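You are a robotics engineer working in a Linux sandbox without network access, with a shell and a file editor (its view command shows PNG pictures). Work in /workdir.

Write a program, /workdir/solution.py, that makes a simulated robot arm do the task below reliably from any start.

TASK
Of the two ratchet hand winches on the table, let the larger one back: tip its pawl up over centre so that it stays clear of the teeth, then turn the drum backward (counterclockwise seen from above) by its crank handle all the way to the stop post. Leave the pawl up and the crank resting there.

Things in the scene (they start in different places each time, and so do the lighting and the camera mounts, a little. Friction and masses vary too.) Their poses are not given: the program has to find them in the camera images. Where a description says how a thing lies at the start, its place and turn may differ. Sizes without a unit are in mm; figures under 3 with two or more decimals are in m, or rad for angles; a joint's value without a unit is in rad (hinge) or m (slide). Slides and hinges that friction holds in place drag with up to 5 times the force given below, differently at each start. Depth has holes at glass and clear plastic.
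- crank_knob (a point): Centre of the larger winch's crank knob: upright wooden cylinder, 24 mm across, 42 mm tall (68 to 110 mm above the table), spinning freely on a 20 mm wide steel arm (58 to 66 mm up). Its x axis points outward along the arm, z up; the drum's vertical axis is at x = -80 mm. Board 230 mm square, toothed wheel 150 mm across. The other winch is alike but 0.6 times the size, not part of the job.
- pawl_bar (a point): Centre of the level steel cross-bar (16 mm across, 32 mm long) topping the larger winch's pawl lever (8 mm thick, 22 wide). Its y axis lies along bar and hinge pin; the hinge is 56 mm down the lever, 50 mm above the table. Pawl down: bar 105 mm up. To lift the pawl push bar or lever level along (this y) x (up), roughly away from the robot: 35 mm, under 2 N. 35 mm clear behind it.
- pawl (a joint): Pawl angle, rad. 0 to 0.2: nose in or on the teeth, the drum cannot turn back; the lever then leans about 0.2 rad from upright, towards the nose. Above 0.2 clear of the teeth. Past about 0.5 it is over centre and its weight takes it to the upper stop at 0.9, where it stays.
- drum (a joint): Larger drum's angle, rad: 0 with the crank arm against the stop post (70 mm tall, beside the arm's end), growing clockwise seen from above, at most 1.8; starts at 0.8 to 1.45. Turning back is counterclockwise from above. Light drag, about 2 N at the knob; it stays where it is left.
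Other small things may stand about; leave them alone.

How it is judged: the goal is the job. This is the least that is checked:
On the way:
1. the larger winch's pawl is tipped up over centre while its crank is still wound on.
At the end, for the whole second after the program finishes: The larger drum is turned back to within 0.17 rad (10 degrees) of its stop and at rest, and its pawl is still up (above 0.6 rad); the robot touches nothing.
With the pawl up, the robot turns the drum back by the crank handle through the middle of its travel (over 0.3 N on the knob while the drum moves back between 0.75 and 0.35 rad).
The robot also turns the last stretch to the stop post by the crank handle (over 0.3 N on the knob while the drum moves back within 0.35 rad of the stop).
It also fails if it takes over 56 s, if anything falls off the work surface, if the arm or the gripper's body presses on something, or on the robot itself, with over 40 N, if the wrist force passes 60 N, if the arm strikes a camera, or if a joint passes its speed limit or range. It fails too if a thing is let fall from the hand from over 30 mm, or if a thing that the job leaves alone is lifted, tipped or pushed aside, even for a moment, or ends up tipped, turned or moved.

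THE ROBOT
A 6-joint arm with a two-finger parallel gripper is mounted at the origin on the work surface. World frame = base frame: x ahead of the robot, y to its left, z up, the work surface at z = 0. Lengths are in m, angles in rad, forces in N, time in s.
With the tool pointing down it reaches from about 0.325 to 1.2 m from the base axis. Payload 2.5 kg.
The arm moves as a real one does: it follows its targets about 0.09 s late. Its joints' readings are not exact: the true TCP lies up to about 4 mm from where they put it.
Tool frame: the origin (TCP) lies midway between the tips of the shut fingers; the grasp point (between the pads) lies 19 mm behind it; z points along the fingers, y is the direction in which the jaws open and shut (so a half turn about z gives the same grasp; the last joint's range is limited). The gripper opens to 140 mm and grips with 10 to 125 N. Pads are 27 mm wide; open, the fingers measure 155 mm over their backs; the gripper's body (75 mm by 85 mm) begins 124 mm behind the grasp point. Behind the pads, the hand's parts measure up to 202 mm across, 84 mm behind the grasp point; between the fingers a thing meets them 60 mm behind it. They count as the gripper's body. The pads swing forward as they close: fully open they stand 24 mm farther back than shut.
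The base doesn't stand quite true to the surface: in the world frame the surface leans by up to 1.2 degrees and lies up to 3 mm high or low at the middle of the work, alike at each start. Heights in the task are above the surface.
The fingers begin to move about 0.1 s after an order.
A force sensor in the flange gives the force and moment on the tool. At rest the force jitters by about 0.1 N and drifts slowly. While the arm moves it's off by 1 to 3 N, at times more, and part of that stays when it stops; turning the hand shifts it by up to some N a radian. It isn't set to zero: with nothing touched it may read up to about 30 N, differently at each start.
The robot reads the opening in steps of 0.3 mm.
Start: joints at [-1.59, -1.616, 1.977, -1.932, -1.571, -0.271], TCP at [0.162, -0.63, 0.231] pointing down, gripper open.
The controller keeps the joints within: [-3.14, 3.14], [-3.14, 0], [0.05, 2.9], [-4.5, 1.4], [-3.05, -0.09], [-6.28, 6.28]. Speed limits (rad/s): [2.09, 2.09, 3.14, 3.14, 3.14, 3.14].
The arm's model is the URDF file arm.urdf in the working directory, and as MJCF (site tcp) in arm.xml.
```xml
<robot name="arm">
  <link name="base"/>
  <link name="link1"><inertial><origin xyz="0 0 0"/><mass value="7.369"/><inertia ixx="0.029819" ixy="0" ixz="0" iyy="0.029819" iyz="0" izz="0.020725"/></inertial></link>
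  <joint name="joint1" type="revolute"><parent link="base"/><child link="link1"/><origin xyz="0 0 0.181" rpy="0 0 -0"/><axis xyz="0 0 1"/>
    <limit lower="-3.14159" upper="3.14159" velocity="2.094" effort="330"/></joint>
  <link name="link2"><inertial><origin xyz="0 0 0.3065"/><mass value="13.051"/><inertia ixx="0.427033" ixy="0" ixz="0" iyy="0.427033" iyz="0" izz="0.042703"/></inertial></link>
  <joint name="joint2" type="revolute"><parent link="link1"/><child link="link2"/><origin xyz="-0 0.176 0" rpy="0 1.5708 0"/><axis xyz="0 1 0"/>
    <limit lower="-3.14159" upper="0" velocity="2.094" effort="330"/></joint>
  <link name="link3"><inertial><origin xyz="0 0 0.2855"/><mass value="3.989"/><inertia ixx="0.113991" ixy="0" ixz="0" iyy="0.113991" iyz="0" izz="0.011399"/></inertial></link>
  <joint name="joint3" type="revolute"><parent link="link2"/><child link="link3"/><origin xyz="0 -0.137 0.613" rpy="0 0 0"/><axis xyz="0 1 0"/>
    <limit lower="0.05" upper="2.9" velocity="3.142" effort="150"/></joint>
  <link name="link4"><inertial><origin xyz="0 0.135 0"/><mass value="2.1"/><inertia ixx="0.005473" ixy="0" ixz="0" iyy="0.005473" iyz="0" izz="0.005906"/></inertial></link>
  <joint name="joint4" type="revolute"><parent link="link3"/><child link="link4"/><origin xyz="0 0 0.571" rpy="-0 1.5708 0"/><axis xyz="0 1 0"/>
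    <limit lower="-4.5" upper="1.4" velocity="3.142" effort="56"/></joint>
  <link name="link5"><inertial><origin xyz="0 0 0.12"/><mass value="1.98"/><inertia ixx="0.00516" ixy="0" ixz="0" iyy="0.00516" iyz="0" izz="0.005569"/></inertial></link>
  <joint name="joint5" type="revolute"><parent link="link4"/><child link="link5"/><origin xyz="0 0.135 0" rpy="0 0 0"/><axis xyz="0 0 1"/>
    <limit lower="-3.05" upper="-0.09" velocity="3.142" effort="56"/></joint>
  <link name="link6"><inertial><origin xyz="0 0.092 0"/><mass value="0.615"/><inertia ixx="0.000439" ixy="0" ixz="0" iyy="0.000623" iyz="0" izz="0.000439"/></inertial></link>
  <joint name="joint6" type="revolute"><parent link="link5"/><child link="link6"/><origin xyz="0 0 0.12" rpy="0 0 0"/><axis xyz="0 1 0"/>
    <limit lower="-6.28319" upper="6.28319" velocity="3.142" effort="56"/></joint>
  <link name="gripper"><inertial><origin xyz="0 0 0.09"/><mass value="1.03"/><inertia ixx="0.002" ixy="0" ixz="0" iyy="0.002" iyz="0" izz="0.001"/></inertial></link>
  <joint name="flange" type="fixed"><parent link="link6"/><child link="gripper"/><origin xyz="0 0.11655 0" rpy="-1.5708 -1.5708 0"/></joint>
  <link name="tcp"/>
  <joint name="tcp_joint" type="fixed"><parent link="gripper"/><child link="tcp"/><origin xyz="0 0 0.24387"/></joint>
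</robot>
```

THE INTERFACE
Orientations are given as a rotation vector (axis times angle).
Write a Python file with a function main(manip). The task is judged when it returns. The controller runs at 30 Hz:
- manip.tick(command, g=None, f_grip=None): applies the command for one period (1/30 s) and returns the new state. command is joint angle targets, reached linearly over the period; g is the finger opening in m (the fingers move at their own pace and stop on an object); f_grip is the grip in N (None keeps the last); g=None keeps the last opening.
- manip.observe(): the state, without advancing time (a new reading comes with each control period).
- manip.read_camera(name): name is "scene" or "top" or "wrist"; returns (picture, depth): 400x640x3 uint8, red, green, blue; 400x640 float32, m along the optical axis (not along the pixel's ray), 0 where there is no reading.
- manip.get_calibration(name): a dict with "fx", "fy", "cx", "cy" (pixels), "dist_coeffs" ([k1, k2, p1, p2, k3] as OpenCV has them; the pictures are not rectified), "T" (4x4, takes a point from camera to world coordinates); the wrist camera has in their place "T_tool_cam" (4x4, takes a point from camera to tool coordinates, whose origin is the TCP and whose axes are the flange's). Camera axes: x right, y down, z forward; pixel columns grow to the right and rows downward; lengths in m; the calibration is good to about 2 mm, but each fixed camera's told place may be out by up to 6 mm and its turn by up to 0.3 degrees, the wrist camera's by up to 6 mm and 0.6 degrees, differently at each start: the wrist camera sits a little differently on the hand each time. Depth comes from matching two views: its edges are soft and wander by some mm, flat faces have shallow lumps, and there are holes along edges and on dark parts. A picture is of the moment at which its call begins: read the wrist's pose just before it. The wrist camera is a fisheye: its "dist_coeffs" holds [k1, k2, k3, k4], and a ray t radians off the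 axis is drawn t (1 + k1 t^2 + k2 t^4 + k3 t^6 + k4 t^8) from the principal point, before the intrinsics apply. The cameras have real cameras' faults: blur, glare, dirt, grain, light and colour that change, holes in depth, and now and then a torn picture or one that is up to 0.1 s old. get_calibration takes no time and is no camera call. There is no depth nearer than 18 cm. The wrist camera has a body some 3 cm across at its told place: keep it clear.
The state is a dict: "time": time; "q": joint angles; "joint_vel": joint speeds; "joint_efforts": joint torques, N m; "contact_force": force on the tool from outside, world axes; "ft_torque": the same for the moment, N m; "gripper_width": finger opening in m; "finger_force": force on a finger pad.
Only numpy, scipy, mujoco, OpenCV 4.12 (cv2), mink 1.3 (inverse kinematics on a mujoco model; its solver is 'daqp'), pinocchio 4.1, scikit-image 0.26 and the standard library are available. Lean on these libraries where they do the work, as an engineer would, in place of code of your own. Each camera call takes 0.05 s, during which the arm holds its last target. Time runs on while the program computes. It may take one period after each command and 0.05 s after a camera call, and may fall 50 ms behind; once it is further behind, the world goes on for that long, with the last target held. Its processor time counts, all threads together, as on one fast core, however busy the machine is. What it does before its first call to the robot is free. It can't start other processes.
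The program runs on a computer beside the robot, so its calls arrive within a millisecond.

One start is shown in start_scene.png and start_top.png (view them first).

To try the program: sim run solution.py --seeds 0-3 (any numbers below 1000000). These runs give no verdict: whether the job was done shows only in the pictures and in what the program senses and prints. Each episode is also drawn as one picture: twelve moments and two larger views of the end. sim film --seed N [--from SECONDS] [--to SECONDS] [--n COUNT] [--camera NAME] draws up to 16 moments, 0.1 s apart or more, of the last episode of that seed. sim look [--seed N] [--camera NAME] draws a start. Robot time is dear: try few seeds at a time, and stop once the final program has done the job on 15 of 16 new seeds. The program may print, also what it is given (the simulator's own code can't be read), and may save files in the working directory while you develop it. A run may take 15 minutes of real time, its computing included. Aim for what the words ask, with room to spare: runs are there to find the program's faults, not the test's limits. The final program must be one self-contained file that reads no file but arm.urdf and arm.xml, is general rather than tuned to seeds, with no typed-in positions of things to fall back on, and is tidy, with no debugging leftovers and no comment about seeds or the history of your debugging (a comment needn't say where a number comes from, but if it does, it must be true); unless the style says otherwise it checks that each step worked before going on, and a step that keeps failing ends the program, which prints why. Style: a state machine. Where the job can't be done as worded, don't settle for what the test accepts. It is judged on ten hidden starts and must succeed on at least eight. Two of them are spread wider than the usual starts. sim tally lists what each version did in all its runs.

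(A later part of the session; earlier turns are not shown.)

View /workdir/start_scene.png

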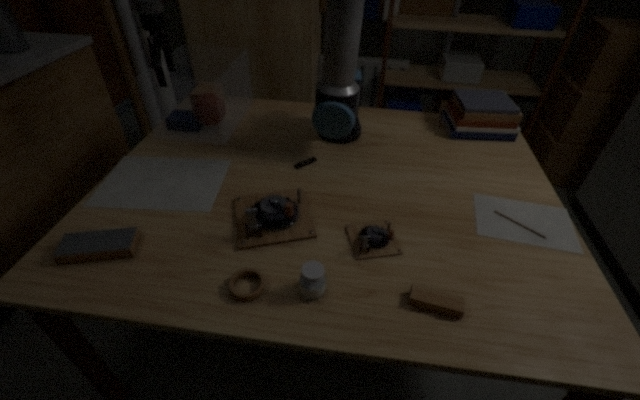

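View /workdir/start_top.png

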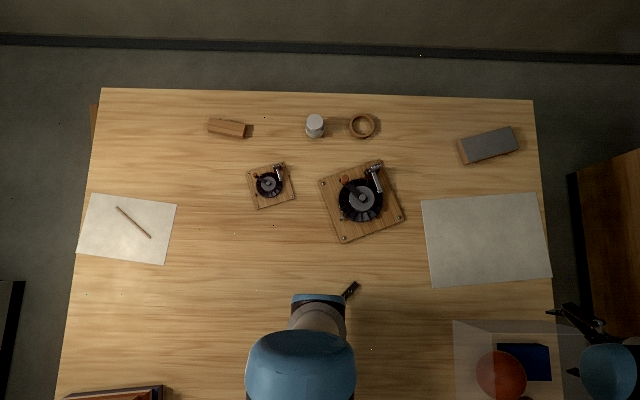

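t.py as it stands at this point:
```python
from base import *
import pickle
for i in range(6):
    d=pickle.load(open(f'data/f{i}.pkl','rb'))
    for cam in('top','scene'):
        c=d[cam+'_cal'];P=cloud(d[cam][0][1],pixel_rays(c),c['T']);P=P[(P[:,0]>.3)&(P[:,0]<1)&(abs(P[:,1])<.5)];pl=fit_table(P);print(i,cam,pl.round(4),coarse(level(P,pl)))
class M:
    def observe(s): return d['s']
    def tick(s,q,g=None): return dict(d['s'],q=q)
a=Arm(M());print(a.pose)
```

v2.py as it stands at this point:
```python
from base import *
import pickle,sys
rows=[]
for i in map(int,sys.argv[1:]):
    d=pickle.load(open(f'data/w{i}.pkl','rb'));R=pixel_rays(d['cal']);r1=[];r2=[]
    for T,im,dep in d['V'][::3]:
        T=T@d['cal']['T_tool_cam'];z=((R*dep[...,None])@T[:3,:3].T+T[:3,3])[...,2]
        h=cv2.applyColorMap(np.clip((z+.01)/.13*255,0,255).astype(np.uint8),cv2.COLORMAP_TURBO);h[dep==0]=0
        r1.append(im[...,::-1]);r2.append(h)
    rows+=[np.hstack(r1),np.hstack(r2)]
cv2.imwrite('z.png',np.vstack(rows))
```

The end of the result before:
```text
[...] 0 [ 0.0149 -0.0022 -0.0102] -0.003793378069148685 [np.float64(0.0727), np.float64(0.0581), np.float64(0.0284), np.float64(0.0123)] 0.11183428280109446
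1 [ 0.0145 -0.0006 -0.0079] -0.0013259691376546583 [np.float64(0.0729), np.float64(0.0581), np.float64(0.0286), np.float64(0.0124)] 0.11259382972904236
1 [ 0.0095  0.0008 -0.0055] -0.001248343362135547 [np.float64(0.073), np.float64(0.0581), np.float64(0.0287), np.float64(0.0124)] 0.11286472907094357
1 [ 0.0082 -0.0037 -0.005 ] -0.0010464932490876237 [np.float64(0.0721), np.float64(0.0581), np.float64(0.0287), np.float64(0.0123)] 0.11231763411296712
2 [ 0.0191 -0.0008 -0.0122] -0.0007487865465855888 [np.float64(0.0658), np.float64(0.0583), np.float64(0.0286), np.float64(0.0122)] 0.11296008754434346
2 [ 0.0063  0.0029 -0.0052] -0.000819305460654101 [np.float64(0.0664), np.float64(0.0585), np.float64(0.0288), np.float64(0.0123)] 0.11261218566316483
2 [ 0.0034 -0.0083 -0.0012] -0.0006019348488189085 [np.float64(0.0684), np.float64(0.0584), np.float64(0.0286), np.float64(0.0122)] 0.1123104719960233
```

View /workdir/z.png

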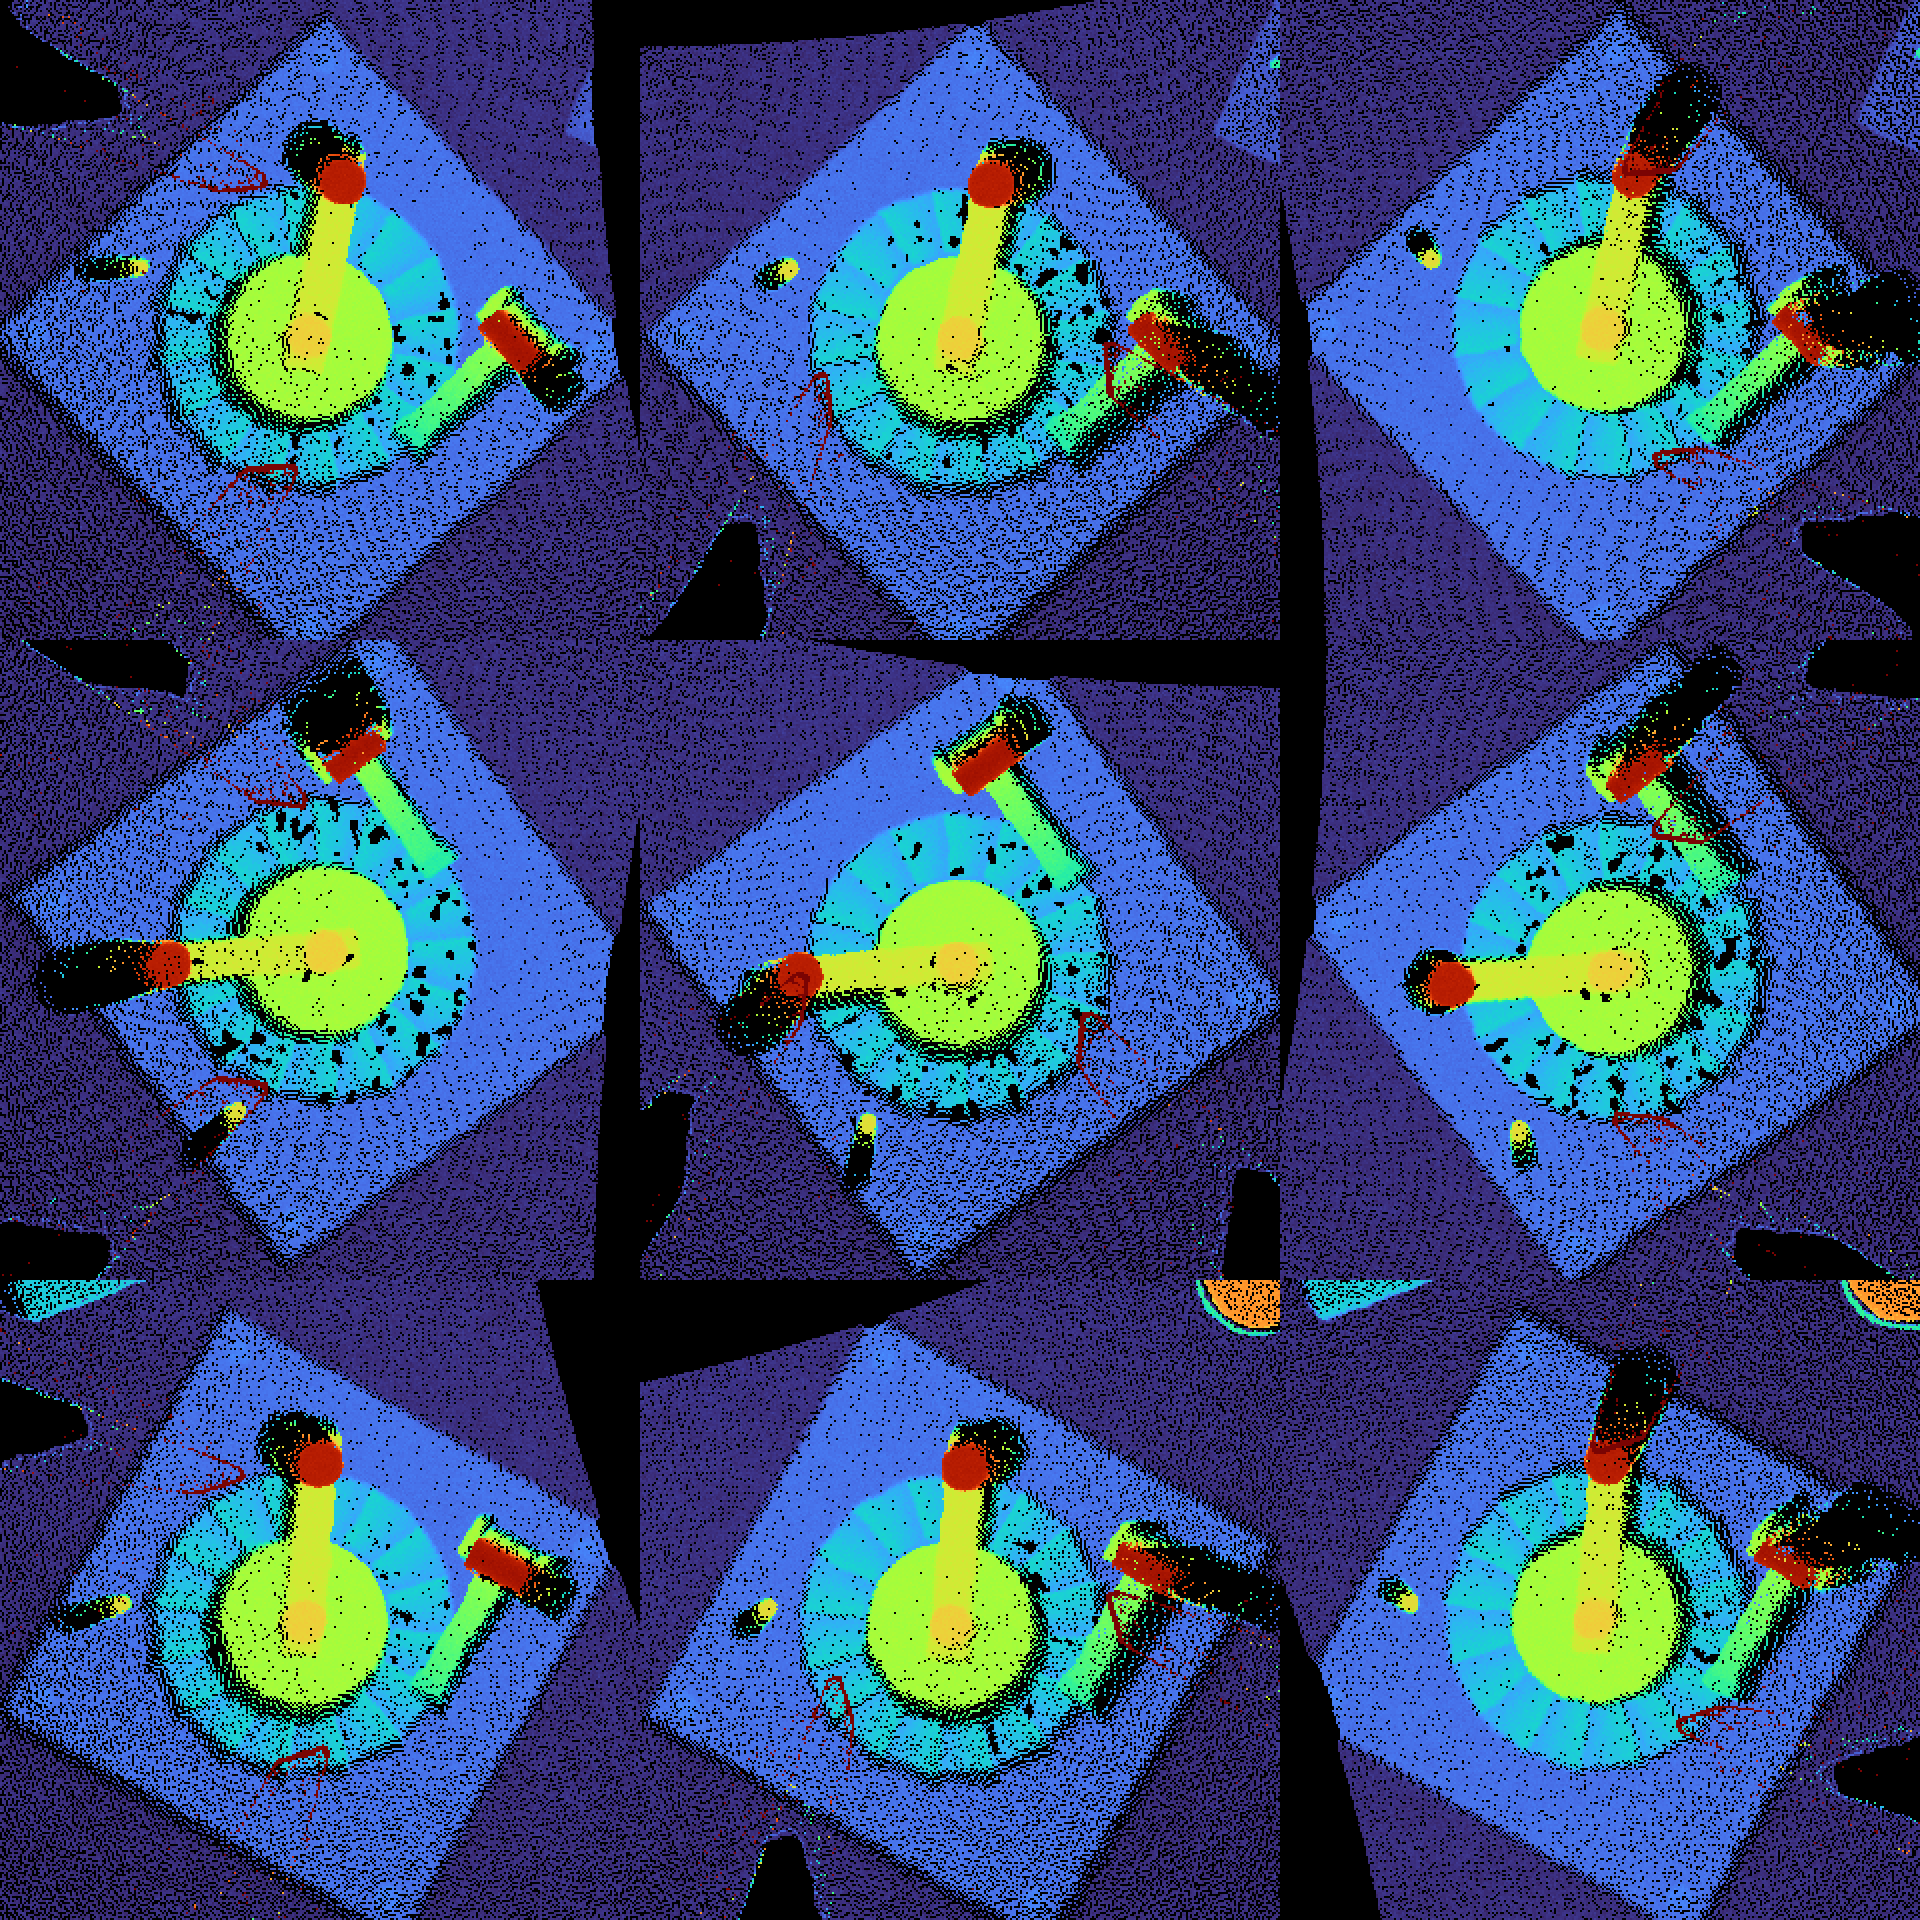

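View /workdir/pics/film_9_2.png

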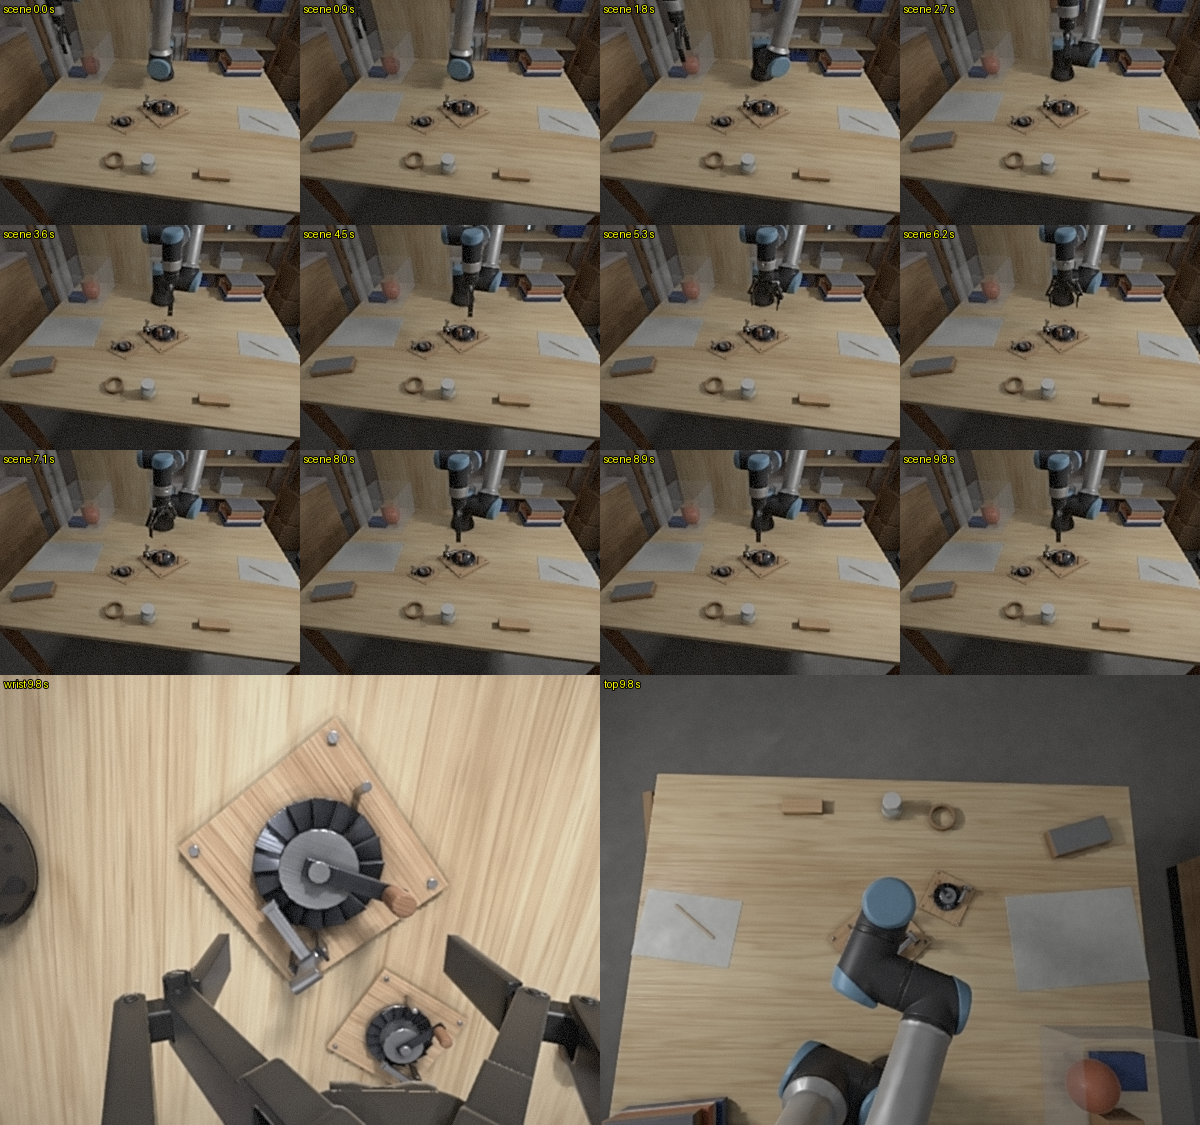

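```bash
cd /workdir; cat > solution.py <<'E'
"""Let the larger ratchet winch back: tip its pawl up, then crank the drum to the stop post.

A fixed camera finds the winch and the wrist camera measures it, both by depth alone.
The shut fingers push the pawl over centre. The knob is then led round between loosely
held jaws, so that an error in the arc cannot load the drum's bearing, until the force
sensor feels the post. The wrist camera checks each of the two results.
"""
from dataclasses import dataclass, replace

import cv2
import mink
import mujoco
import numpy as np

DT = 1 / 30
TIME_LIMIT = 56.0
MAX_TRIES = 3

# The winch. Heights are above the table, radii are from the drum's axis.
BOARD_HALF = 0.115
DRUM_RADIUS = 0.042
CRANK_RADIUS = 0.080
KNOB_RADIUS = 0.012
BAR_RADIUS = 0.008
ARM_TO_POST = 0.015         # between the centres of crank arm and post when they touch
PAWL_TRAVEL = 0.037         # takes the bar past centre, but not as far as its upper stop
PAWL_UP_SHIFT = 0.030       # least shift of the bar at which it counts as up
AT_STOP = 0.07              # largest drum angle that counts as resting at the post

# The hand.
FINGER_THICKNESS = 0.0075
OPEN = 0.140
CAGE = 0.042                # opening round the knob
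GRIP = 60.0
TRANSIT_HEIGHT = 0.32
VIEW_HEIGHT = 0.20
HOVER_HEIGHT = 0.14
WORK_HEIGHT = 0.087         # fingertips above the post, below the bar and the knob's top

# Changes of wrist force that end a move.
BUMP_FORCE = 10.0
STOP_FORCE = 5.0            # on top of the drum's drag
JAM_FORCE = 25.0


class StepFailed(Exception):
    """A step did not work."""


def unit(angle):
    return np.array([np.cos(angle), np.sin(angle)])


def bearing(xy):
    return np.arctan2(xy[1], xy[0])


def wrap(angle):
    return (angle + np.pi) % (2 * np.pi) - np.pi


def ease(seconds):
    """Minimum-jerk progress up to 1, one value for each control period."""
    t = np.linspace(0, 1, int(seconds / DT) + 2)[1:]
    return t ** 3 * (10 - 15 * t + 6 * t ** 2)


# ---------------------------------------------------------------- motion

class Arm:
    """Moves the tool, always pointing down. A pose is (x, y, z, heading of the tool's x axis)."""

    def __init__(self, manip):
        self.manip = manip
        self.config = mink.Configuration(mujoco.MjModel.from_xml_path("arm.xml"))
        self.task = mink.FrameTask("tcp", "site", position_cost=1.0, orientation_cost=1.0)
        self.state = manip.observe()
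        self.q = np.array(self.state["q"])
        self.opening = OPEN
        T = self.tcp()
        self.pose = np.r_[T[:3, 3], bearing(T[:, 0])]

    def tcp(self):
        self.config.update(np.array(self.state["q"]))
        return self.config.get_transform_frame_to_world("tcp", "site").as_matrix()

    def solve(self, pose):
        down = mink.SO3.from_z_radians(pose[3]) @ mink.SO3.from_x_radians(np.pi)
        self.task.set_target(mink.SE3.from_rotation_and_translation(down, pose[:3]))
        self.config.update(self.q)
        for _ in range(10):
            if np.linalg.norm(self.task.compute_error(self.config)) < 2e-5:
                return self.config.q
            change = mink.solve_ik(self.config, [self.task], 1.0, "daqp", damping=1e-8)
            self.config.integrate_inplace(change, 1.0)
        raise StepFailed(f"the arm cannot reach {np.round(pose, 3)}")

    def step(self, pose):
        """Commands a pose for one period and returns the wrist force."""
        self.q = self.solve(pose)
        self.pose = pose
        self.state = self.manip.tick(self.q, g=self.opening, f_grip=GRIP)
        return np.array(self.state["contact_force"])

    def hold(self, seconds):
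        """Stands still and returns the wrist force at the end of that time."""
        forces = [self.step(self.pose) for _ in range(round(seconds / DT))]
        return np.mean(forces[-4:], axis=0)

    def await_fingers(self):
        for _ in range(round(2.0 / DT)):
            if abs(self.state["gripper_width"] - self.opening) < 0.003:
                return
            self.step(self.pose)
        raise StepFailed("the fingers did not reach their opening")

    def travel(self, goal):
        """Free move, swinging round the base."""
        start, end = (np.r_[np.hypot(*p[:2]), bearing(p), p[2:]] for p in (self.pose, goal))
        d = end - start
        length = np.linalg.norm([d[0], d[1] * (start[0] + end[0]) / 2, d[2]])
        for s in ease(max(length / 0.4 + 0.4, abs(d[3] - d[1]) / 1.3 + 0.3, abs(d[1]) / 0.7)):
            p = start + s * d
            self.step(np.r_[p[0] * unit(p[1]), p[2:]])

    def feel(self, goal, speed):
        """Straight move that ends early, returning False, if the hand bumps into something."""
        zero = self.hold(0.3)
        start = self.pose
        for s in ease(np.linalg.norm(goal[:3] - start[:3]) / speed):
            if np.linalg.norm(self.step(start + s * (goal - start)) - zero) > BUMP_FORCE:
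                return False
        return True

    def rise(self, z):
        if self.pose[2] < z:
            self.travel(np.r_[self.pose[:2], z, self.pose[3]])


# ---------------------------------------------------------------- vision

class Camera:
    def __init__(self, manip, name):
        self.manip, self.name = manip, name
        cal = manip.get_calibration(name)
        on_wrist = "T_tool_cam" in cal
        self.mount = np.array(cal["T_tool_cam" if on_wrist else "T"])
        K = np.array([[cal["fx"], 0, cal["cx"]], [0, cal["fy"], cal["cy"]], [0, 0, 1]])
        pixels = np.dstack(np.meshgrid(np.arange(640.0), np.arange(400.0))).reshape(-1, 1, 2)
        undistort = cv2.fisheye.undistortPoints if on_wrist else cv2.undistortPoints
        xy = undistort(pixels, K, np.array(cal["dist_coeffs"], float))[:, 0]
        self.rays = np.c_[xy, np.ones(len(xy))]

    def points(self, carrier=np.eye(4)):
        """World points from the median of three depth pictures."""
        depth = np.median([self.manip.read_camera(self.name)[1].ravel() for _ in range(3)], axis=0)
        T = carrier @ self.mount
        return (self.rays * depth[:, None])[depth > 0] @ T[:3, :3].T + T[:3, 3]


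class HeightMap:
    """Heights above the fitted table plane on a square grid, NaN where nothing was seen."""

    def __init__(self, points, centre, half, cell):
        points = points[(np.abs(points[:, :2] - centre) < half).all(axis=1) & (points[:, 2] < 0.15)]
        self.cell = cell
        self.plane = self.fit_table(points)
        heights = points[:, 2] - self.table(points[:, :2])
        n = int(2 * half / cell) + 1
        self.xy = centre - half + (np.dstack(np.mgrid[:n, :n]) + 0.5) * cell
        z = np.full((n, n), -np.inf)
        np.maximum.at(z, tuple(((points[:, :2] - centre + half) / cell).astype(int).T), heights)
        self.z = np.where(np.isfinite(z), z, np.nan)

    @staticmethod
    def fit_table(points):
        p = points[np.abs(points[:, 2]) < 0.04][::7]
        if len(p) < 500:
            raise StepFailed("too little of the table is seen")
        A = np.c_[p[:, :2], np.ones(len(p))]
        plane = np.array([0, 0, np.percentile(p[:, 2], 30)])
        for band in (0.007, 0.005, 0.004, 0.003, 0.003):
            near = np.abs(A @ plane - p[:, 2]) < band
            plane = np.linalg.lstsq(A[near], p[near, 2], rcond=None)[0]
        return plane

    def table(self, xy):
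        return xy @ self.plane[:2] + self.plane[2]

    def between(self, low, high):
        return (self.z > low) & (self.z < high)

    def ring_share(self, mask, inner, outer):
        """For each cell, the share of the ring round it that lies in the mask."""
        n = int(outer / self.cell) + 1
        r = np.hypot(*np.mgrid[-n:n + 1, -n:n + 1]) * self.cell
        ring = ((r >= inner) & (r < outer)).astype(np.float32)
        return cv2.filter2D(mask.astype(np.float32), -1, ring / ring.sum(), borderType=cv2.BORDER_CONSTANT)

    def match(self, rings):
        """Best centre for rings of (inner radius, outer radius, lowest, highest), and its score up to 1."""
        score = 1.0
        for inner, outer, low, high in rings:
            seen = np.maximum(self.ring_share(np.isfinite(self.z), inner, outer), 0.4)
            score = score * self.ring_share(self.between(low, high), inner, outer) / seen
        return self.xy[score >= 0.98 * score.max()].mean(axis=0), score.max()

    def blob(self, name, mask, radius, least_area):
        """Centre and area of the densest patch of the mask."""
        centre = self.xy.reshape(-1, 2)[self.ring_share(mask, 0, radius).argmax()]
        cells = self.xy[mask]
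        cells = cells[np.linalg.norm(cells - centre, axis=1) < 1.4 * radius]
        area = len(cells) * self.cell ** 2
        if area < least_area:
            raise StepFailed(f"the {name} is not seen")
        return cells.mean(axis=0), area


class WinchView:
    """One close look at the winch. Its parts are given relative to the drum's axis."""

    def __init__(self, points, guess):
        self.map = HeightMap(points, guess, 0.21, 0.0015)
        self.axis, score = self.map.match([(0, DRUM_RADIUS, 0.048, 0.080),
                                           (DRUM_RADIUS, DRUM_RADIUS + 0.010, 0.015, 0.048)])
        if score < 0.4:
            raise StepFailed("the drum is not seen")
        self.table = self.map.table(self.axis)
        self.offsets = self.map.xy - self.axis
        self.radii = np.linalg.norm(self.offsets, axis=2)

    def part(self, name, mask, radius, least_area):
        centre, area = self.map.blob(name, mask, radius, least_area)
        return centre - self.axis, area

    def knob(self):
        """The knob is the tall thing at the end of the crank arm."""
        on_drum = self.map.between(0.062, 0.072) & (self.radii > 0.020) & (self.radii < 0.062)
        if on_drum.sum() * self.map.cell ** 2 < 150e-6:
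            raise StepFailed("the crank arm is not seen")
        end = CRANK_RADIUS * unit(bearing(np.median(self.offsets[on_drum], axis=0)))
        near = np.linalg.norm(self.offsets - end, axis=2) < 0.028
        knob, area = self.part("knob", self.map.between(0.100, 0.118) & near, KNOB_RADIUS, 200e-6)
        if abs(np.linalg.norm(knob) - CRANK_RADIUS) > 0.006:
            raise StepFailed("the knob is not where the crank ends")
        return knob, area

    def post(self, knob):
        ahead = wrap(np.arctan2(self.offsets[..., 1], self.offsets[..., 0]) - bearing(knob))
        region = (np.abs(self.radii - 0.092) < 0.012) & (ahead > 0.5) & (ahead < 2.1)
        return self.part("stop post", self.map.between(0.060, 0.078) & region, 0.006, 20e-6)

    def bar(self, knob):
        """The pawl's bar while it is down: the other tall thing on the board."""
        region = (np.abs(self.radii - 0.105) < 0.030) & (np.linalg.norm(self.offsets - knob, axis=2) > 0.025)
        return self.part("pawl bar", self.map.between(0.102, 0.120) & region, 0.017, 200e-6)

    def bar_shift(self, bar, heading):
        """How far the bar now stands from where it was first seen, along the push."""
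        along = (self.offsets - bar) @ unit(heading)
        across = (self.offsets - bar) @ unit(heading + np.pi / 2)
        lane = (along > -0.015) & (along < 0.062) & (np.abs(across) < 0.022)
        now, _ = self.part("pawl bar", self.map.between(0.092, 0.120) & lane, 0.017, 200e-6)
        return (now - bar) @ unit(heading)

    def heading(self, bar):
        """Direction of the push: along the board's edge, with the bar ahead and to the right."""
        corners = self.offsets[self.map.between(0.009, 0.018) & (self.radii > BOARD_HALF)
                               & (self.radii < BOARD_HALF * np.sqrt(2))]
        headings = bearing(bar) + np.radians(np.arange(0.0, 90.0, 0.5))
        inside = (np.abs(corners @ unit(headings)) < BOARD_HALF) \
            & (np.abs(corners @ unit(headings + np.pi / 2)) < BOARD_HALF)
        cover = inside.sum(axis=0)
        if cover.max() * self.map.cell ** 2 < 3000e-6:
            raise StepFailed("the board's corners are not seen")
        return headings[cover >= 0.98 * cover.max()].mean()


@dataclass
class Winch:
    axis: np.ndarray    # the drum's axis, world xy
    table: float        # world z of the table there
    heading: float      # direction in which the pawl is pushed
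    bar: np.ndarray     # the bar with the pawl down, relative to the axis
    stop: float         # bearing of the crank when it rests at the post
    drum: float         # angle still to be turned back
    bar_shift: float    # how far the bar has been pushed


def survey_pair(views):
    """Measures the winch from two views half a turn apart, whose camera mount errors cancel."""
    def best(find):
        found, failure = [], None
        for view in views:
            try:
                found.append(find(view))
            except StepFailed as error:
                failure = error
        if not found:
            raise failure
        most = max(area for _, area in found)
        return np.mean([centre for centre, area in found if area > 0.8 * most], axis=0)

    if np.linalg.norm(views[0].axis - views[1].axis) > 0.03:
        raise StepFailed("the two views disagree about the drum")
    knob = best(WinchView.knob)
    post = best(lambda view: view.post(knob))
    bar = best(lambda view: view.bar(knob))
    stop = bearing(post) - np.arcsin(ARM_TO_POST / np.linalg.norm(post))
    return Winch(axis=np.mean([view.axis for view in views], axis=0),
                 table=np.mean([view.table for view in views]),
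                 heading=np.mean([view.heading(bar) for view in views]),
                 bar=bar, stop=stop, drum=wrap(stop - bearing(knob)), bar_shift=0.0)


# ---------------------------------------------------------------- the job

class Job:
    """The state machine. Each state is a method that returns the next one, or None when done."""

    def __init__(self, manip):
        self.cameras = {name: Camera(manip, name) for name in ("top", "scene", "wrist")}
        self.arm = Arm(manip)
        self.guess = None
        self.winch = None
        self.failures = {}

    def run(self):
        state = self.locate
        while state is not None:
            try:
                state = state()
            except StepFailed as error:
                state = self.recover(state, error)

    def recover(self, state, error):
        """Lifts the hand clear and says where to carry on after a failure."""
        print(f"{state.__name__}: {error}")
        if self.winch is not None:
            self.arm.rise(self.winch.table + HOVER_HEIGHT)
        self.failures[state] = self.failures.get(state, 0) + 1
        if self.failures[state] >= MAX_TRIES:
            print(f"giving up: {state.__name__} failed {MAX_TRIES} times")
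            return None
        if self.arm.state["time"] > TIME_LIMIT - 8:
            print("giving up: no time for another try")
            return None
        return state

    def outward_yaw(self, yaw):
        """Of the two tool headings with this line of the jaws, the one with the camera away from the base."""
        out = bearing(self.guess)
        return out + wrap(2 * (yaw - out)) / 2

    def look(self, yaw):
        table = 0.0 if self.winch is None else self.winch.table
        self.arm.rise(table + HOVER_HEIGHT)
        self.arm.opening = OPEN
        self.arm.travel(np.r_[self.guess - 0.02 * unit(yaw), table + VIEW_HEIGHT, yaw])
        self.arm.await_fingers()
        self.arm.hold(0.4)
        return WinchView(self.cameras["wrist"].points(self.arm.tcp()), self.guess)

    def inspect(self):
        """Measures pawl and drum anew, with the bar across the picture where no finger hides it."""
        w = self.winch
        for turn in (0.0, 0.5, -0.5):
            try:
                view = self.look(self.outward_yaw(bearing(w.bar) + np.pi / 2 + 0.15) + turn)
                self.winch = replace(w, bar_shift=view.bar_shift(w.bar, w.heading),
                                     drum=wrap(w.stop - bearing(view.knob()[0])))
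                return self.winch
            except StepFailed as error:
                failure = error
        raise failure

    def lower(self, pose, opening):
        """Brings the fingers down to the pose from above."""
        self.arm.opening = opening
        self.arm.travel(np.r_[pose[:2], self.winch.table + HOVER_HEIGHT, pose[3]])
        self.arm.await_fingers()
        if not self.arm.feel(pose, 0.04):
            raise StepFailed("the fingers met something on the way down")

    def locate(self):
        """Finds the larger winch by its steps: drum, toothed wheel, board."""
        steps = [(0, 0.035, 0.045, 0.090), (0.048, 0.070, 0.020, 0.050), (0.085, 0.110, 0.006, 0.025)]
        for name in ("top", "scene"):
            in_front = HeightMap(self.cameras[name].points(), np.array([0.7, 0.0]), 0.65, 0.005)
            self.guess, score = in_front.match(steps)
            if score > 0.35:
                return self.approach
        raise StepFailed("neither fixed camera sees the larger winch")

    def approach(self):
        yaw = bearing(self.guess) - np.pi / 2
        self.arm.rise(TRANSIT_HEIGHT)
        self.arm.travel(np.r_[self.guess, TRANSIT_HEIGHT, yaw])
        if np.linalg.norm(self.arm.tcp()[:2, 3] - self.guess) > 0.02:
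            raise StepFailed("the hand did not arrive over the winch")
        return self.survey

    def survey(self):
        yaw = bearing(self.guess) + (0.0, 0.5, -0.5)[self.failures.get(self.survey, 0)]
        side = np.copysign(np.pi / 2, self.arm.pose[3] - yaw)
        self.winch = survey_pair([self.look(yaw + side), self.look(yaw - side)])
        self.guess = self.winch.axis
        print(f"winch at {np.round(self.winch.axis, 3)}, drum at {self.winch.drum:.2f} rad")
        return self.tip_pawl

    def tip_pawl(self):
        """Pushes the bar over centre with the back of the shut fingers."""
        w = self.winch
        yaw = self.outward_yaw(w.heading + np.pi / 2)

        def pushing(shift):
            xy = w.axis + w.bar + (shift - BAR_RADIUS - FINGER_THICKNESS) * unit(w.heading)
            return np.r_[xy, w.table + WORK_HEIGHT, yaw]

        travel = PAWL_TRAVEL + 0.004 * self.failures.get(self.tip_pawl, 0)
        self.lower(pushing(-0.012), 0.0)
        self.arm.feel(pushing(travel), 0.025)
        self.arm.hold(0.3)
        self.arm.travel(self.arm.pose - np.r_[0.008 * unit(w.heading), 0, 0])
        w = self.inspect()
        if w.bar_shift < PAWL_UP_SHIFT:
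            raise StepFailed("the pawl did not stay up")
        print(f"pawl up: its bar moved {1000 * w.bar_shift:.0f} mm")
        return self.turn_drum

    def turn_drum(self):
        """Leads the knob round with the trailing pad until the crank meets the post."""
        w = self.inspect() if self.turn_drum in self.failures else self.winch
        if w.bar_shift < PAWL_UP_SHIFT:
            return self.tip_pawl
        middle = w.stop - w.drum / 2
        yaw_at_stop = self.outward_yaw(middle) + w.drum / 2
        slack = (CAGE / 2 - KNOB_RADIUS) / CRANK_RADIUS

        def around(angle):
            """The pose with the jaws centred on the knob at this drum angle."""
            return np.r_[w.axis + CRANK_RADIUS * unit(w.stop - angle), w.table + WORK_HEIGHT, yaw_at_stop - angle]

        def resistance(angle):
            return -(self.arm.step(around(angle)) - zero)[:2] @ unit(w.stop - angle + np.pi / 2)

        self.lower(around(w.drum), CAGE)
        zero = self.arm.hold(0.3)

        # Sweep to just short of the post, then creep on until the force rises above the drag.
        angle = w.drum
        creep_from = min(angle, 0.12 - slack)
        sweep = angle - creep_from
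        drag = []
        for s in ease(sweep / 0.35 + 0.5):
            angle = w.drum - s * sweep
            drag.append(resistance(angle))
            if drag[-1] > JAM_FORCE:
                break
        else:
            at_post = None
            while angle > -0.12 - slack:
                angle -= 0.07 * DT
                drag.append(resistance(angle))
                at_post = at_post or (max(drag[-30:]) + STOP_FORCE)
                if drag[-1] > at_post:
                    break
            self.arm.hold(0.2)

        self.arm.travel(around(angle + slack))
        w = self.inspect()
        if w.drum > AT_STOP:
            raise StepFailed(f"the drum is still {w.drum:.2f} rad from its stop")
        if w.bar_shift < PAWL_UP_SHIFT:
            raise StepFailed("the pawl has dropped")
        print(f"done: drum at {w.drum:.3f} rad, pawl up, hand clear")
        return None


def main(manip):
    Job(manip).run()
E
cat > t.py <<'E'
from solution import *
import pickle,time
class M:
    def __init__(s,cal,fr): s.cal=cal;s.fr=list(fr)
    def get_calibration(s,n): return s.cal
    def read_camera(s,n): return s.fr.pop(0)
steps = [(0, 0.035, 0.045, 0.090), (0.048, 0.070, 0.020, 0.050), (0.085, 0.110, 0.006, 0.025)]
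for i in range(6):
    d=pickle.load(open(f'data/f{i}.pkl','rb'))
    for c in('top','scene'):
        h=HeightMap(Camera(M(d[c+'_cal'],d[c]),c).points(),np.array([.7,0]),.65,.005);print(c,h.plane.round(4),h.match(steps))
for i in range(3):
    d=pickle.load(open(f'data/w{i}.pkl','rb'));c=Camera(M(d['cal'],[v[1:] for v in d['V']]),'wrist');vs=[]
    for k in range(3):
        t=time.process_time();v=WinchView(c.points(d['V'][3*k][0]),d['xy']);vs.append(v);kn=v.knob();b=v.bar(kn[0]);p=v.post(kn[0]);h=v.heading(b[0])
        R=np.array([unit(h),unit(h+np.pi/2)])
        print(v.axis.round(4),'h %.3f'%h,*[f'{(R@x[0]*1e3).round(1)} r{np.linalg.norm(x[0])*1e3:.1f} A{x[1]*1e6:.0f}' for x in(kn,b,p)],v.bar_shift(b[0],h).round(4),round(time.process_time()-t,2))
    print(survey_pair(vs[::2]))
E
python t.py
```

```text
top [ 0.0156 -0.0095 -0.0032] (array([ 0.41 , -0.145]), np.float32(0.819534))
scene [ 0.0176 -0.008  -0.011 ] (array([ 0.4125, -0.1425]), np.float32(0.67583555))
top [ 0.0147 -0.0008 -0.0099] (array([ 0.44583333, -0.05916667]), np.float32(0.844183))
scene [ 0.0169 -0.0031 -0.0104] (array([ 0.45  , -0.0675]), np.float32(0.7281629))
top [ 0.0189 -0.0056 -0.0075] (array([0.4395, 0.0485]), np.float32(0.8250535))
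scene [ 0.0168 -0.0005 -0.0114] (array([0.43, 0.05]), np.float32(0.7575583))
top [ 0.0156 -0.0047 -0.0058] (array([0.605, 0.185]), np.float32(0.82517093))
scene [ 0.0119 -0.0023  0.0002] (array([0.5925, 0.1865]), np.float32(0.8067747))
top [ 0.0145 -0.006  -0.011 ] (array([0.5545, 0.0915]), np.float32(0.806951))
scene [ 0.0133 -0.005  -0.0018] (array([0.5525, 0.09  ]), np.float32(0.7889822))
top [ 0.016  -0.0053 -0.0108] (array([ 0.49 , -0.255]), np.float32(0.8079048))
scene [ 0.0136 -0.008  -0.0027] (array([ 0.495, -0.26 ]), np.float32(0.76746804))
[0.4285 0.0535] h -0.808 [66.5 44.8] r80.2 A472 [ 72.  -71.4] r101.4 A513 [-37.3  84.3] r92.2 A83 0.0002 0.51
[0.4268 0.0472] h -0.805 [66.  45.8] r80.3 A450 [ 70.9 -69.7] r99.5 A506 [-37.3  86. ] r93.8 A74 0.0006 0.43
[0.4333 0.0448] h -0.808 [64.4 45.3] r78.7 A461 [ 69.1 -70.3] r98.6 A493 [-39.2  85.3] r93.9 A79 0.0007 0.49
Winch(axis=array([0.430875, 0.049125]), table=np.float64(-0.003849603380187329), heading=np.float64(-0.8076954585693252), bar=array([-0.00244818, -0.09999162]), stop=np.float64(1.0247277371387438), drum=np.float64(1.2295116105758819), bar_shift=0.0)
[ 0.452  -0.0647] h 0.629 [40.7 68.1] r79.3 A470 [ 70.6 -70. ] r99.4 A502 [-39.2  83.9] r92.6 A97 0.0007 0.4
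[ 0.4452 -0.0617] h 0.635 [42.7 67.8] r80.1 A472 [ 71.9 -70. ] r100.4 A520 [-37.6  84.2] r92.2 A88 0.0003 0.38
[ 0.4418 -0.0687] h 0.643 [43.3 68.7] r81.2 A423 [ 71.6 -69.7] r99.9 A515 [-36.8  85.6] r93.2 A99 0.0005 0.4
Winch(axis=array([ 0.446875, -0.06675 ]), table=np.float64(-0.0009773855136500612), heading=np.float64(0.6360446287349794), bar=array([ 0.09866238, -0.01396677]), stop=np.float64(2.466292876701806), drum=np.float64(0.8104695100609756), bar_shift=0.0)
[0.5955 0.1915] h -0.515 [73.9 32.1] r80.6 A475 [ 73.3 -71.4] r102.4 A524 [-37.3  84.1] r92.0 A86 0.0003 0.37
[0.594 0.187] h -0.510 [73.4 32.8] r80.4 A464 [ 72.8 -71.6] r102.1 A515 [-37.4  84.8] r92.7 A90 0.0005 0.35
[0.5983 0.1842] h -0.513 [71.5 34. ] r79.2 A459 [ 71.2 -70. ] r99.8 A477 [-38.8  85.6] r94.0 A83 0.0011 0.35
Winch(axis=array([0.596875, 0.187875]), table=np.float64(-0.0007593029612465174), heading=np.float64(-0.5165615723545668), bar=array([ 0.02812301, -0.09709596]), stop=np.float64(1.315951668164324), drum=np.float64(1.4037316468132408), bar_shift=0.0)
```

```bash
cd /workdir; python - <<'E'
s=open('solution.py').read()
s=s[:s.index("class Job:")]+'''class Job:
    """The state machine. Each state is a method that returns the next one, or None when done.

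    locate -> approach -> survey -> tip_pawl -> check -> turn_drum -> check

    check chooses the next state by what it sees, so a step that fell short is done again.
    """

    def __init__(self, manip):
        self.cameras = {name: Camera(manip, name) for name in ("top", "scene", "wrist")}
        self.arm = Arm(manip)
        self.guess = None
        self.winch = None
        self.tries = Counter()

    def run(self):
        state = self.locate
        while state is not None:
            if self.tries[state] >= MAX_TRIES:
                return self.give_up(f"{state.__name__} did not work in {MAX_TRIES} tries")
            if self.arm.state["time"] > LAST_START:
                return self.give_up(f"no time left for {state.__name__}")
            self.tries[state] += 1
            try:
                state = state()
            except StepFailed as error:
                print(f"{state.__name__}: {error}")
                if state in (self.tip_pawl, self.turn_drum):
                    state = self.check

    def give_up(self, reason):
        print(f"giving up: {reason}")
        if self.winch is not None:
            self.arm.rise(self.winch.table + HOVER_HEIGHT)

    def outward_yaw(self, yaw):
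        """Of the two tool headings with this line of the jaws, the one with the camera away from the base."""
        out = bearing(self.guess)
        return out + wrap(2 * (yaw - out)) / 2

    def look(self, yaw):
        table = 0.0 if self.winch is None else self.winch.table
        self.arm.rise(table + HOVER_HEIGHT)
        self.arm.opening = OPEN
        self.arm.travel(np.r_[self.guess - 0.02 * unit(yaw), table + VIEW_HEIGHT, yaw])
        self.arm.await_fingers()
        self.arm.hold(0.4)
        return WinchView(self.cameras["wrist"].points(self.arm.tcp()), self.guess)

    def lower(self, pose, opening):
        """Brings the fingers down to the pose from above."""
        self.arm.opening = opening
        self.arm.travel(np.r_[pose[:2], self.winch.table + HOVER_HEIGHT, pose[3]])
        self.arm.await_fingers()
        if not self.arm.feel(pose, 0.045):
            raise StepFailed("the fingers met something on the way down")

    def locate(self):
        """Finds the larger winch by its steps: drum, toothed wheel, board."""
        steps = [(0, 0.035, 0.045, 0.090), (0.048, 0.070, 0.020, 0.050), (0.085, 0.110, 0.006, 0.025)]
        for name in ("top", "scene"):
            in_front = HeightMap(self.cameras[name].points(), np.array([0.7, 0.0]), 0.65, 0.005)
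            self.guess, score = in_front.match(steps)
            if score > 0.35:
                return self.approach
        raise StepFailed("neither fixed camera sees the larger winch")

    def approach(self):
        self.arm.rise(TRANSIT_HEIGHT)
        self.arm.travel(np.r_[self.guess, TRANSIT_HEIGHT, bearing(self.guess) - np.pi / 2])
        if np.linalg.norm(self.arm.tcp()[:2, 3] - self.guess) > 0.02:
            raise StepFailed("the hand did not arrive over the winch")
        return self.survey

    def survey(self):
        yaw = bearing(self.guess) + VIEW_TURNS[self.tries[self.survey] - 1]
        side = np.copysign(np.pi / 2, self.arm.pose[3] - yaw)
        self.winch = survey_pair([self.look(yaw + side), self.look(yaw - side)])
        self.guess = self.winch.axis
        print(f"winch at {np.round(self.winch.axis, 3)}, drum at {self.winch.drum:.2f} rad")
        return self.tip_pawl

    def tip_pawl(self):
        """Pushes the bar over centre with the back of the shut fingers."""
        w = self.winch
        yaw = self.outward_yaw(w.heading + np.pi / 2)

        def pushing(shift):
            """The pose in which the fingers touch the bar at this shift."""
            xy = w.axis + w.bar + (shift - BAR_RADIUS - FINGER_THICKNESS) * unit(w.heading)
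            return np.r_[xy, w.table + WORK_HEIGHT, yaw]

        self.lower(pushing(-0.012), 0.0)
        unhindered = self.arm.feel(pushing(PAWL_TRAVEL + 0.004 * (self.tries[self.tip_pawl] - 1)), 0.03)
        self.arm.travel(self.arm.pose - np.r_[0.008 * unit(w.heading), 0, 0])
        if not unhindered:
            raise StepFailed("the push met resistance")
        return self.check

    def turn_drum(self):
        """Leads the knob round with the trailing pad until the crank meets the post."""
        w = self.winch
        yaw_at_stop = self.outward_yaw(w.stop - w.drum / 2) + w.drum / 2
        slack = (CAGE / 2 - KNOB_RADIUS) / CRANK_RADIUS

        def around(angle):
            """The pose with the jaws centred on the knob at this drum angle."""
            return np.r_[w.axis + CRANK_RADIUS * unit(w.stop - angle), w.table + WORK_HEIGHT, yaw_at_stop - angle]

        def lead(angles, limit):
            """Steps along the arc. Returns the resistances met, the last above the limit if it ended early."""
            met = []
            for angle in angles:
                met.append((zero - self.arm.step(around(angle)))[:2] @ unit(w.stop - angle + np.pi / 2))
                if met[-1] > limit:
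                    self.arm.hold(0.1)
                    break
            return met

        self.lower(around(w.drum), CAGE)
        zero = self.arm.hold(0.3)
        creep_from = min(w.drum, CREEP_ZONE) - slack
        sweep = w.drum - creep_from
        drag = lead(w.drum - sweep * ease(sweep / SWEEP_RATE + 0.5), JAM_FORCE)
        felt_post = False
        if drag[-1] <= JAM_FORCE:
            limit = max(drag[-20:]) + STOP_FORCE
            felt_post = lead(np.arange(creep_from, -CREEP_ZONE - slack, -CREEP_RATE * DT), limit)[-1] > limit
        self.arm.travel(around(yaw_at_stop - self.arm.pose[3] + slack))
        if not felt_post:
            raise StepFailed("the post was not felt where it should be")
        return self.check

    def check(self):
        """Measures pawl and drum anew, with the bar to one side of the picture, where no finger hides it."""
        w = self.winch
        yaw = self.outward_yaw(bearing(w.bar) + np.pi / 2 + 0.15)
        view = self.look(yaw + VIEW_TURNS[self.tries[self.check] - 1])
        bar_shift = view.bar_shift(w.bar, w.heading)
        w.drum = wrap(w.stop - bearing(view.knob()[0]))
        self.tries[self.check] = 0
        print(f"pawl bar moved {1000 * bar_shift:.0f} mm, drum at {w.drum:.3f} rad")
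        if bar_shift < PAWL_UP_SHIFT:
            return self.tip_pawl
        if w.drum > AT_STOP:
            return self.turn_drum
        print("done: the pawl is up and the crank rests at the post")
        return None


def main(manip):
    Job(manip).run()
'''
s=s.replace("from dataclasses import dataclass, replace","from collections import Counter\nfrom dataclasses import dataclass")
s=s.replace("TIME_LIMIT = 56.0\nMAX_TRIES = 3\n","LAST_START = 52.0           # no state begins later than this\nMAX_TRIES = 3\nVIEW_TURNS = (0.0, 0.5, -0.5)   # the hand's turn for each try at a close look\n")
s=s.replace("    bar_shift: float    # how far the bar has been pushed\n","").replace(", bar_shift=0.0)",")")
s=s.replace("\n# Changes of wrist","SWEEP_RATE = 0.35           # mean speed round the drum, rad/s\nCREEP_RATE = 0.07\nCREEP_ZONE = 0.10           # the post is felt for within this angle of where it was seen\n\n# Changes of wrist")
s=s.replace("AT_STOP = 0.07 ","AT_STOP = 0.06 ")
open('solution.py','w').write(s)
E
cat > tail.py <<'E'

import pickle
_main=main
class Log:
    def __init__(s,m): s.m=m;s.L=[];s.job=None
    def __getattr__(s,n): return getattr(s.m,n)
    def tick(s,q,**k):
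        st=s.m.tick(q,**k);s.L.append((st,s.job.arm.pose.copy(),sys._getframe(2).f_code.co_name));return st
import sys
def main(m):
    l=Log(m);j=l.job=Job(l)
    try: j.run()
    finally:
        w=j.winch;print(w);pickle.dump((l.L,w and vars(w)),open('data/L_%.0f_%.0f.pkl'%tuple(j.guess*1000),'wb'))
E
cat > pl.py <<'E'
import pickle,sys,numpy as np,cv2
rows=[]
for f in sys.argv[1:]:
    L,w=pickle.load(open(f,'rb'));im=np.full((300,1500,3),255,np.uint8)
    t=np.array([l[0]['time'] for l in L]);F=np.array([l[0]['contact_force'] for l in L]);P=np.array([l[1] for l in L]);g=np.array([l[0]['gripper_width'] for l in L])
    F=F-F[np.searchsorted(t,9)];Fx=F[:,0]*np.cos(P[:,3])+F[:,1]*np.sin(P[:,3]);Fy=-F[:,0]*np.sin(P[:,3])+F[:,1]*np.cos(P[:,3])
    for v in range(-20,21,5):cv2.line(im,(0,150-7*v),(1500,150-7*v),(220,)*3);cv2.putText(im,str(v),(0,150-7*v),0,.4,0)
    for v in range(9,34):cv2.putText(im,str(v),((v-8)*60,295),0,.4,0)
    for y,c in((Fx,(0,0,255)),(Fy,(0,160,0)),(F[:,2],(255,0,0)),(P[:,2]*100,(0,0,0)),(g*100,(200,0,200))):
        cv2.polylines(im,[np.c_[(t-8)*60,150-7*y].astype(np.int32)],False,c)
    cv2.putText(im,f,(40,15),0,.5,0);rows.append(im)
cv2.imwrite('z.png',np.vstack(rows))
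E
cat solution.py tail.py > dev.py; sim run dev.py --seeds 0-2; python pl.py data/L_*
```

View /workdir/z.png

```text
seed 0: ran (28.04 s, 0.06 s of it while the program computed)
  peaks (forces smoothed over 0.04 s; joint_speed as a share of its limit): {'wrist_N': 19.26, 'joint_speed': 0.69}
  printed:
    winch at [0.597 0.188], drum at 1.40 rad
    pawl bar moved 41 mm, drum at 1.396 rad
    pawl bar moved 41 mm, drum at -0.002 rad
    done: the pawl is up and the crank rests at the post
    Winch(axis=array([0.59675, 0.188  ]), table=np.float64(-0.0007828324058489686), heading=np.float64(-0.514815354482882), bar=array([ 0.02815894, -0.09737868]), stop=np.float64(1.3110697820787063), drum=np.float64(-0.002164854370898972))
seed 1: ran (26.47 s, 0.05 s of it while the program computed)
  peaks (forces smoothed over 0.04 s; joint_speed as a share of its limit): {'wrist_N': 13.01, 'joint_speed': 0.68}
  printed:
    winch at [ 0.447 -0.067], drum at 0.81 rad
    pawl bar moved 41 mm, drum at 0.815 rad
    pawl bar moved 41 mm, drum at -0.010 rad
    done: the pawl is up and the crank rests at the post
    Winch(axis=array([ 0.44725, -0.06675]), table=np.float64(-0.0009286046434385927), heading=np.float64(0.6381490484567105), bar=array([ 0.09812959, -0.01389908]), stop=np.float64(2.4736631732196734), drum=np.float64(-0.010062868491791832))
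seed 2: ran (27.11 s, 0.06 s of it while the program computed)
  peaks (forces smoothed over 0.04 s; joint_speed as a share of its limit): {'wrist_N': 18.05, 'joint_speed': 0.68}
  printed:
    winch at [0.43  0.049], drum at 1.23 rad
    pawl bar moved 42 mm, drum at 1.215 rad
    pawl bar moved 41 mm, drum at -0.002 rad
    done: the pawl is up and the crank rests at the post
    Winch(axis=array([0.4305  , 0.049375]), table=np.float64(-0.003841039562935025), heading=np.float64(-0.8121540257767503), bar=array([-0.00158348, -0.09991123]), stop=np.float64(1.021148063567404), drum=np.float64(-0.001645342304938957))
seed 0 drawn, picture: /workdir/pics/film_12_0.png
seed 1 drawn, picture: /workdir/pics/film_12_1.png
seed 2 drawn, picture: /workdir/pics/film_12_2.png
3 run
```

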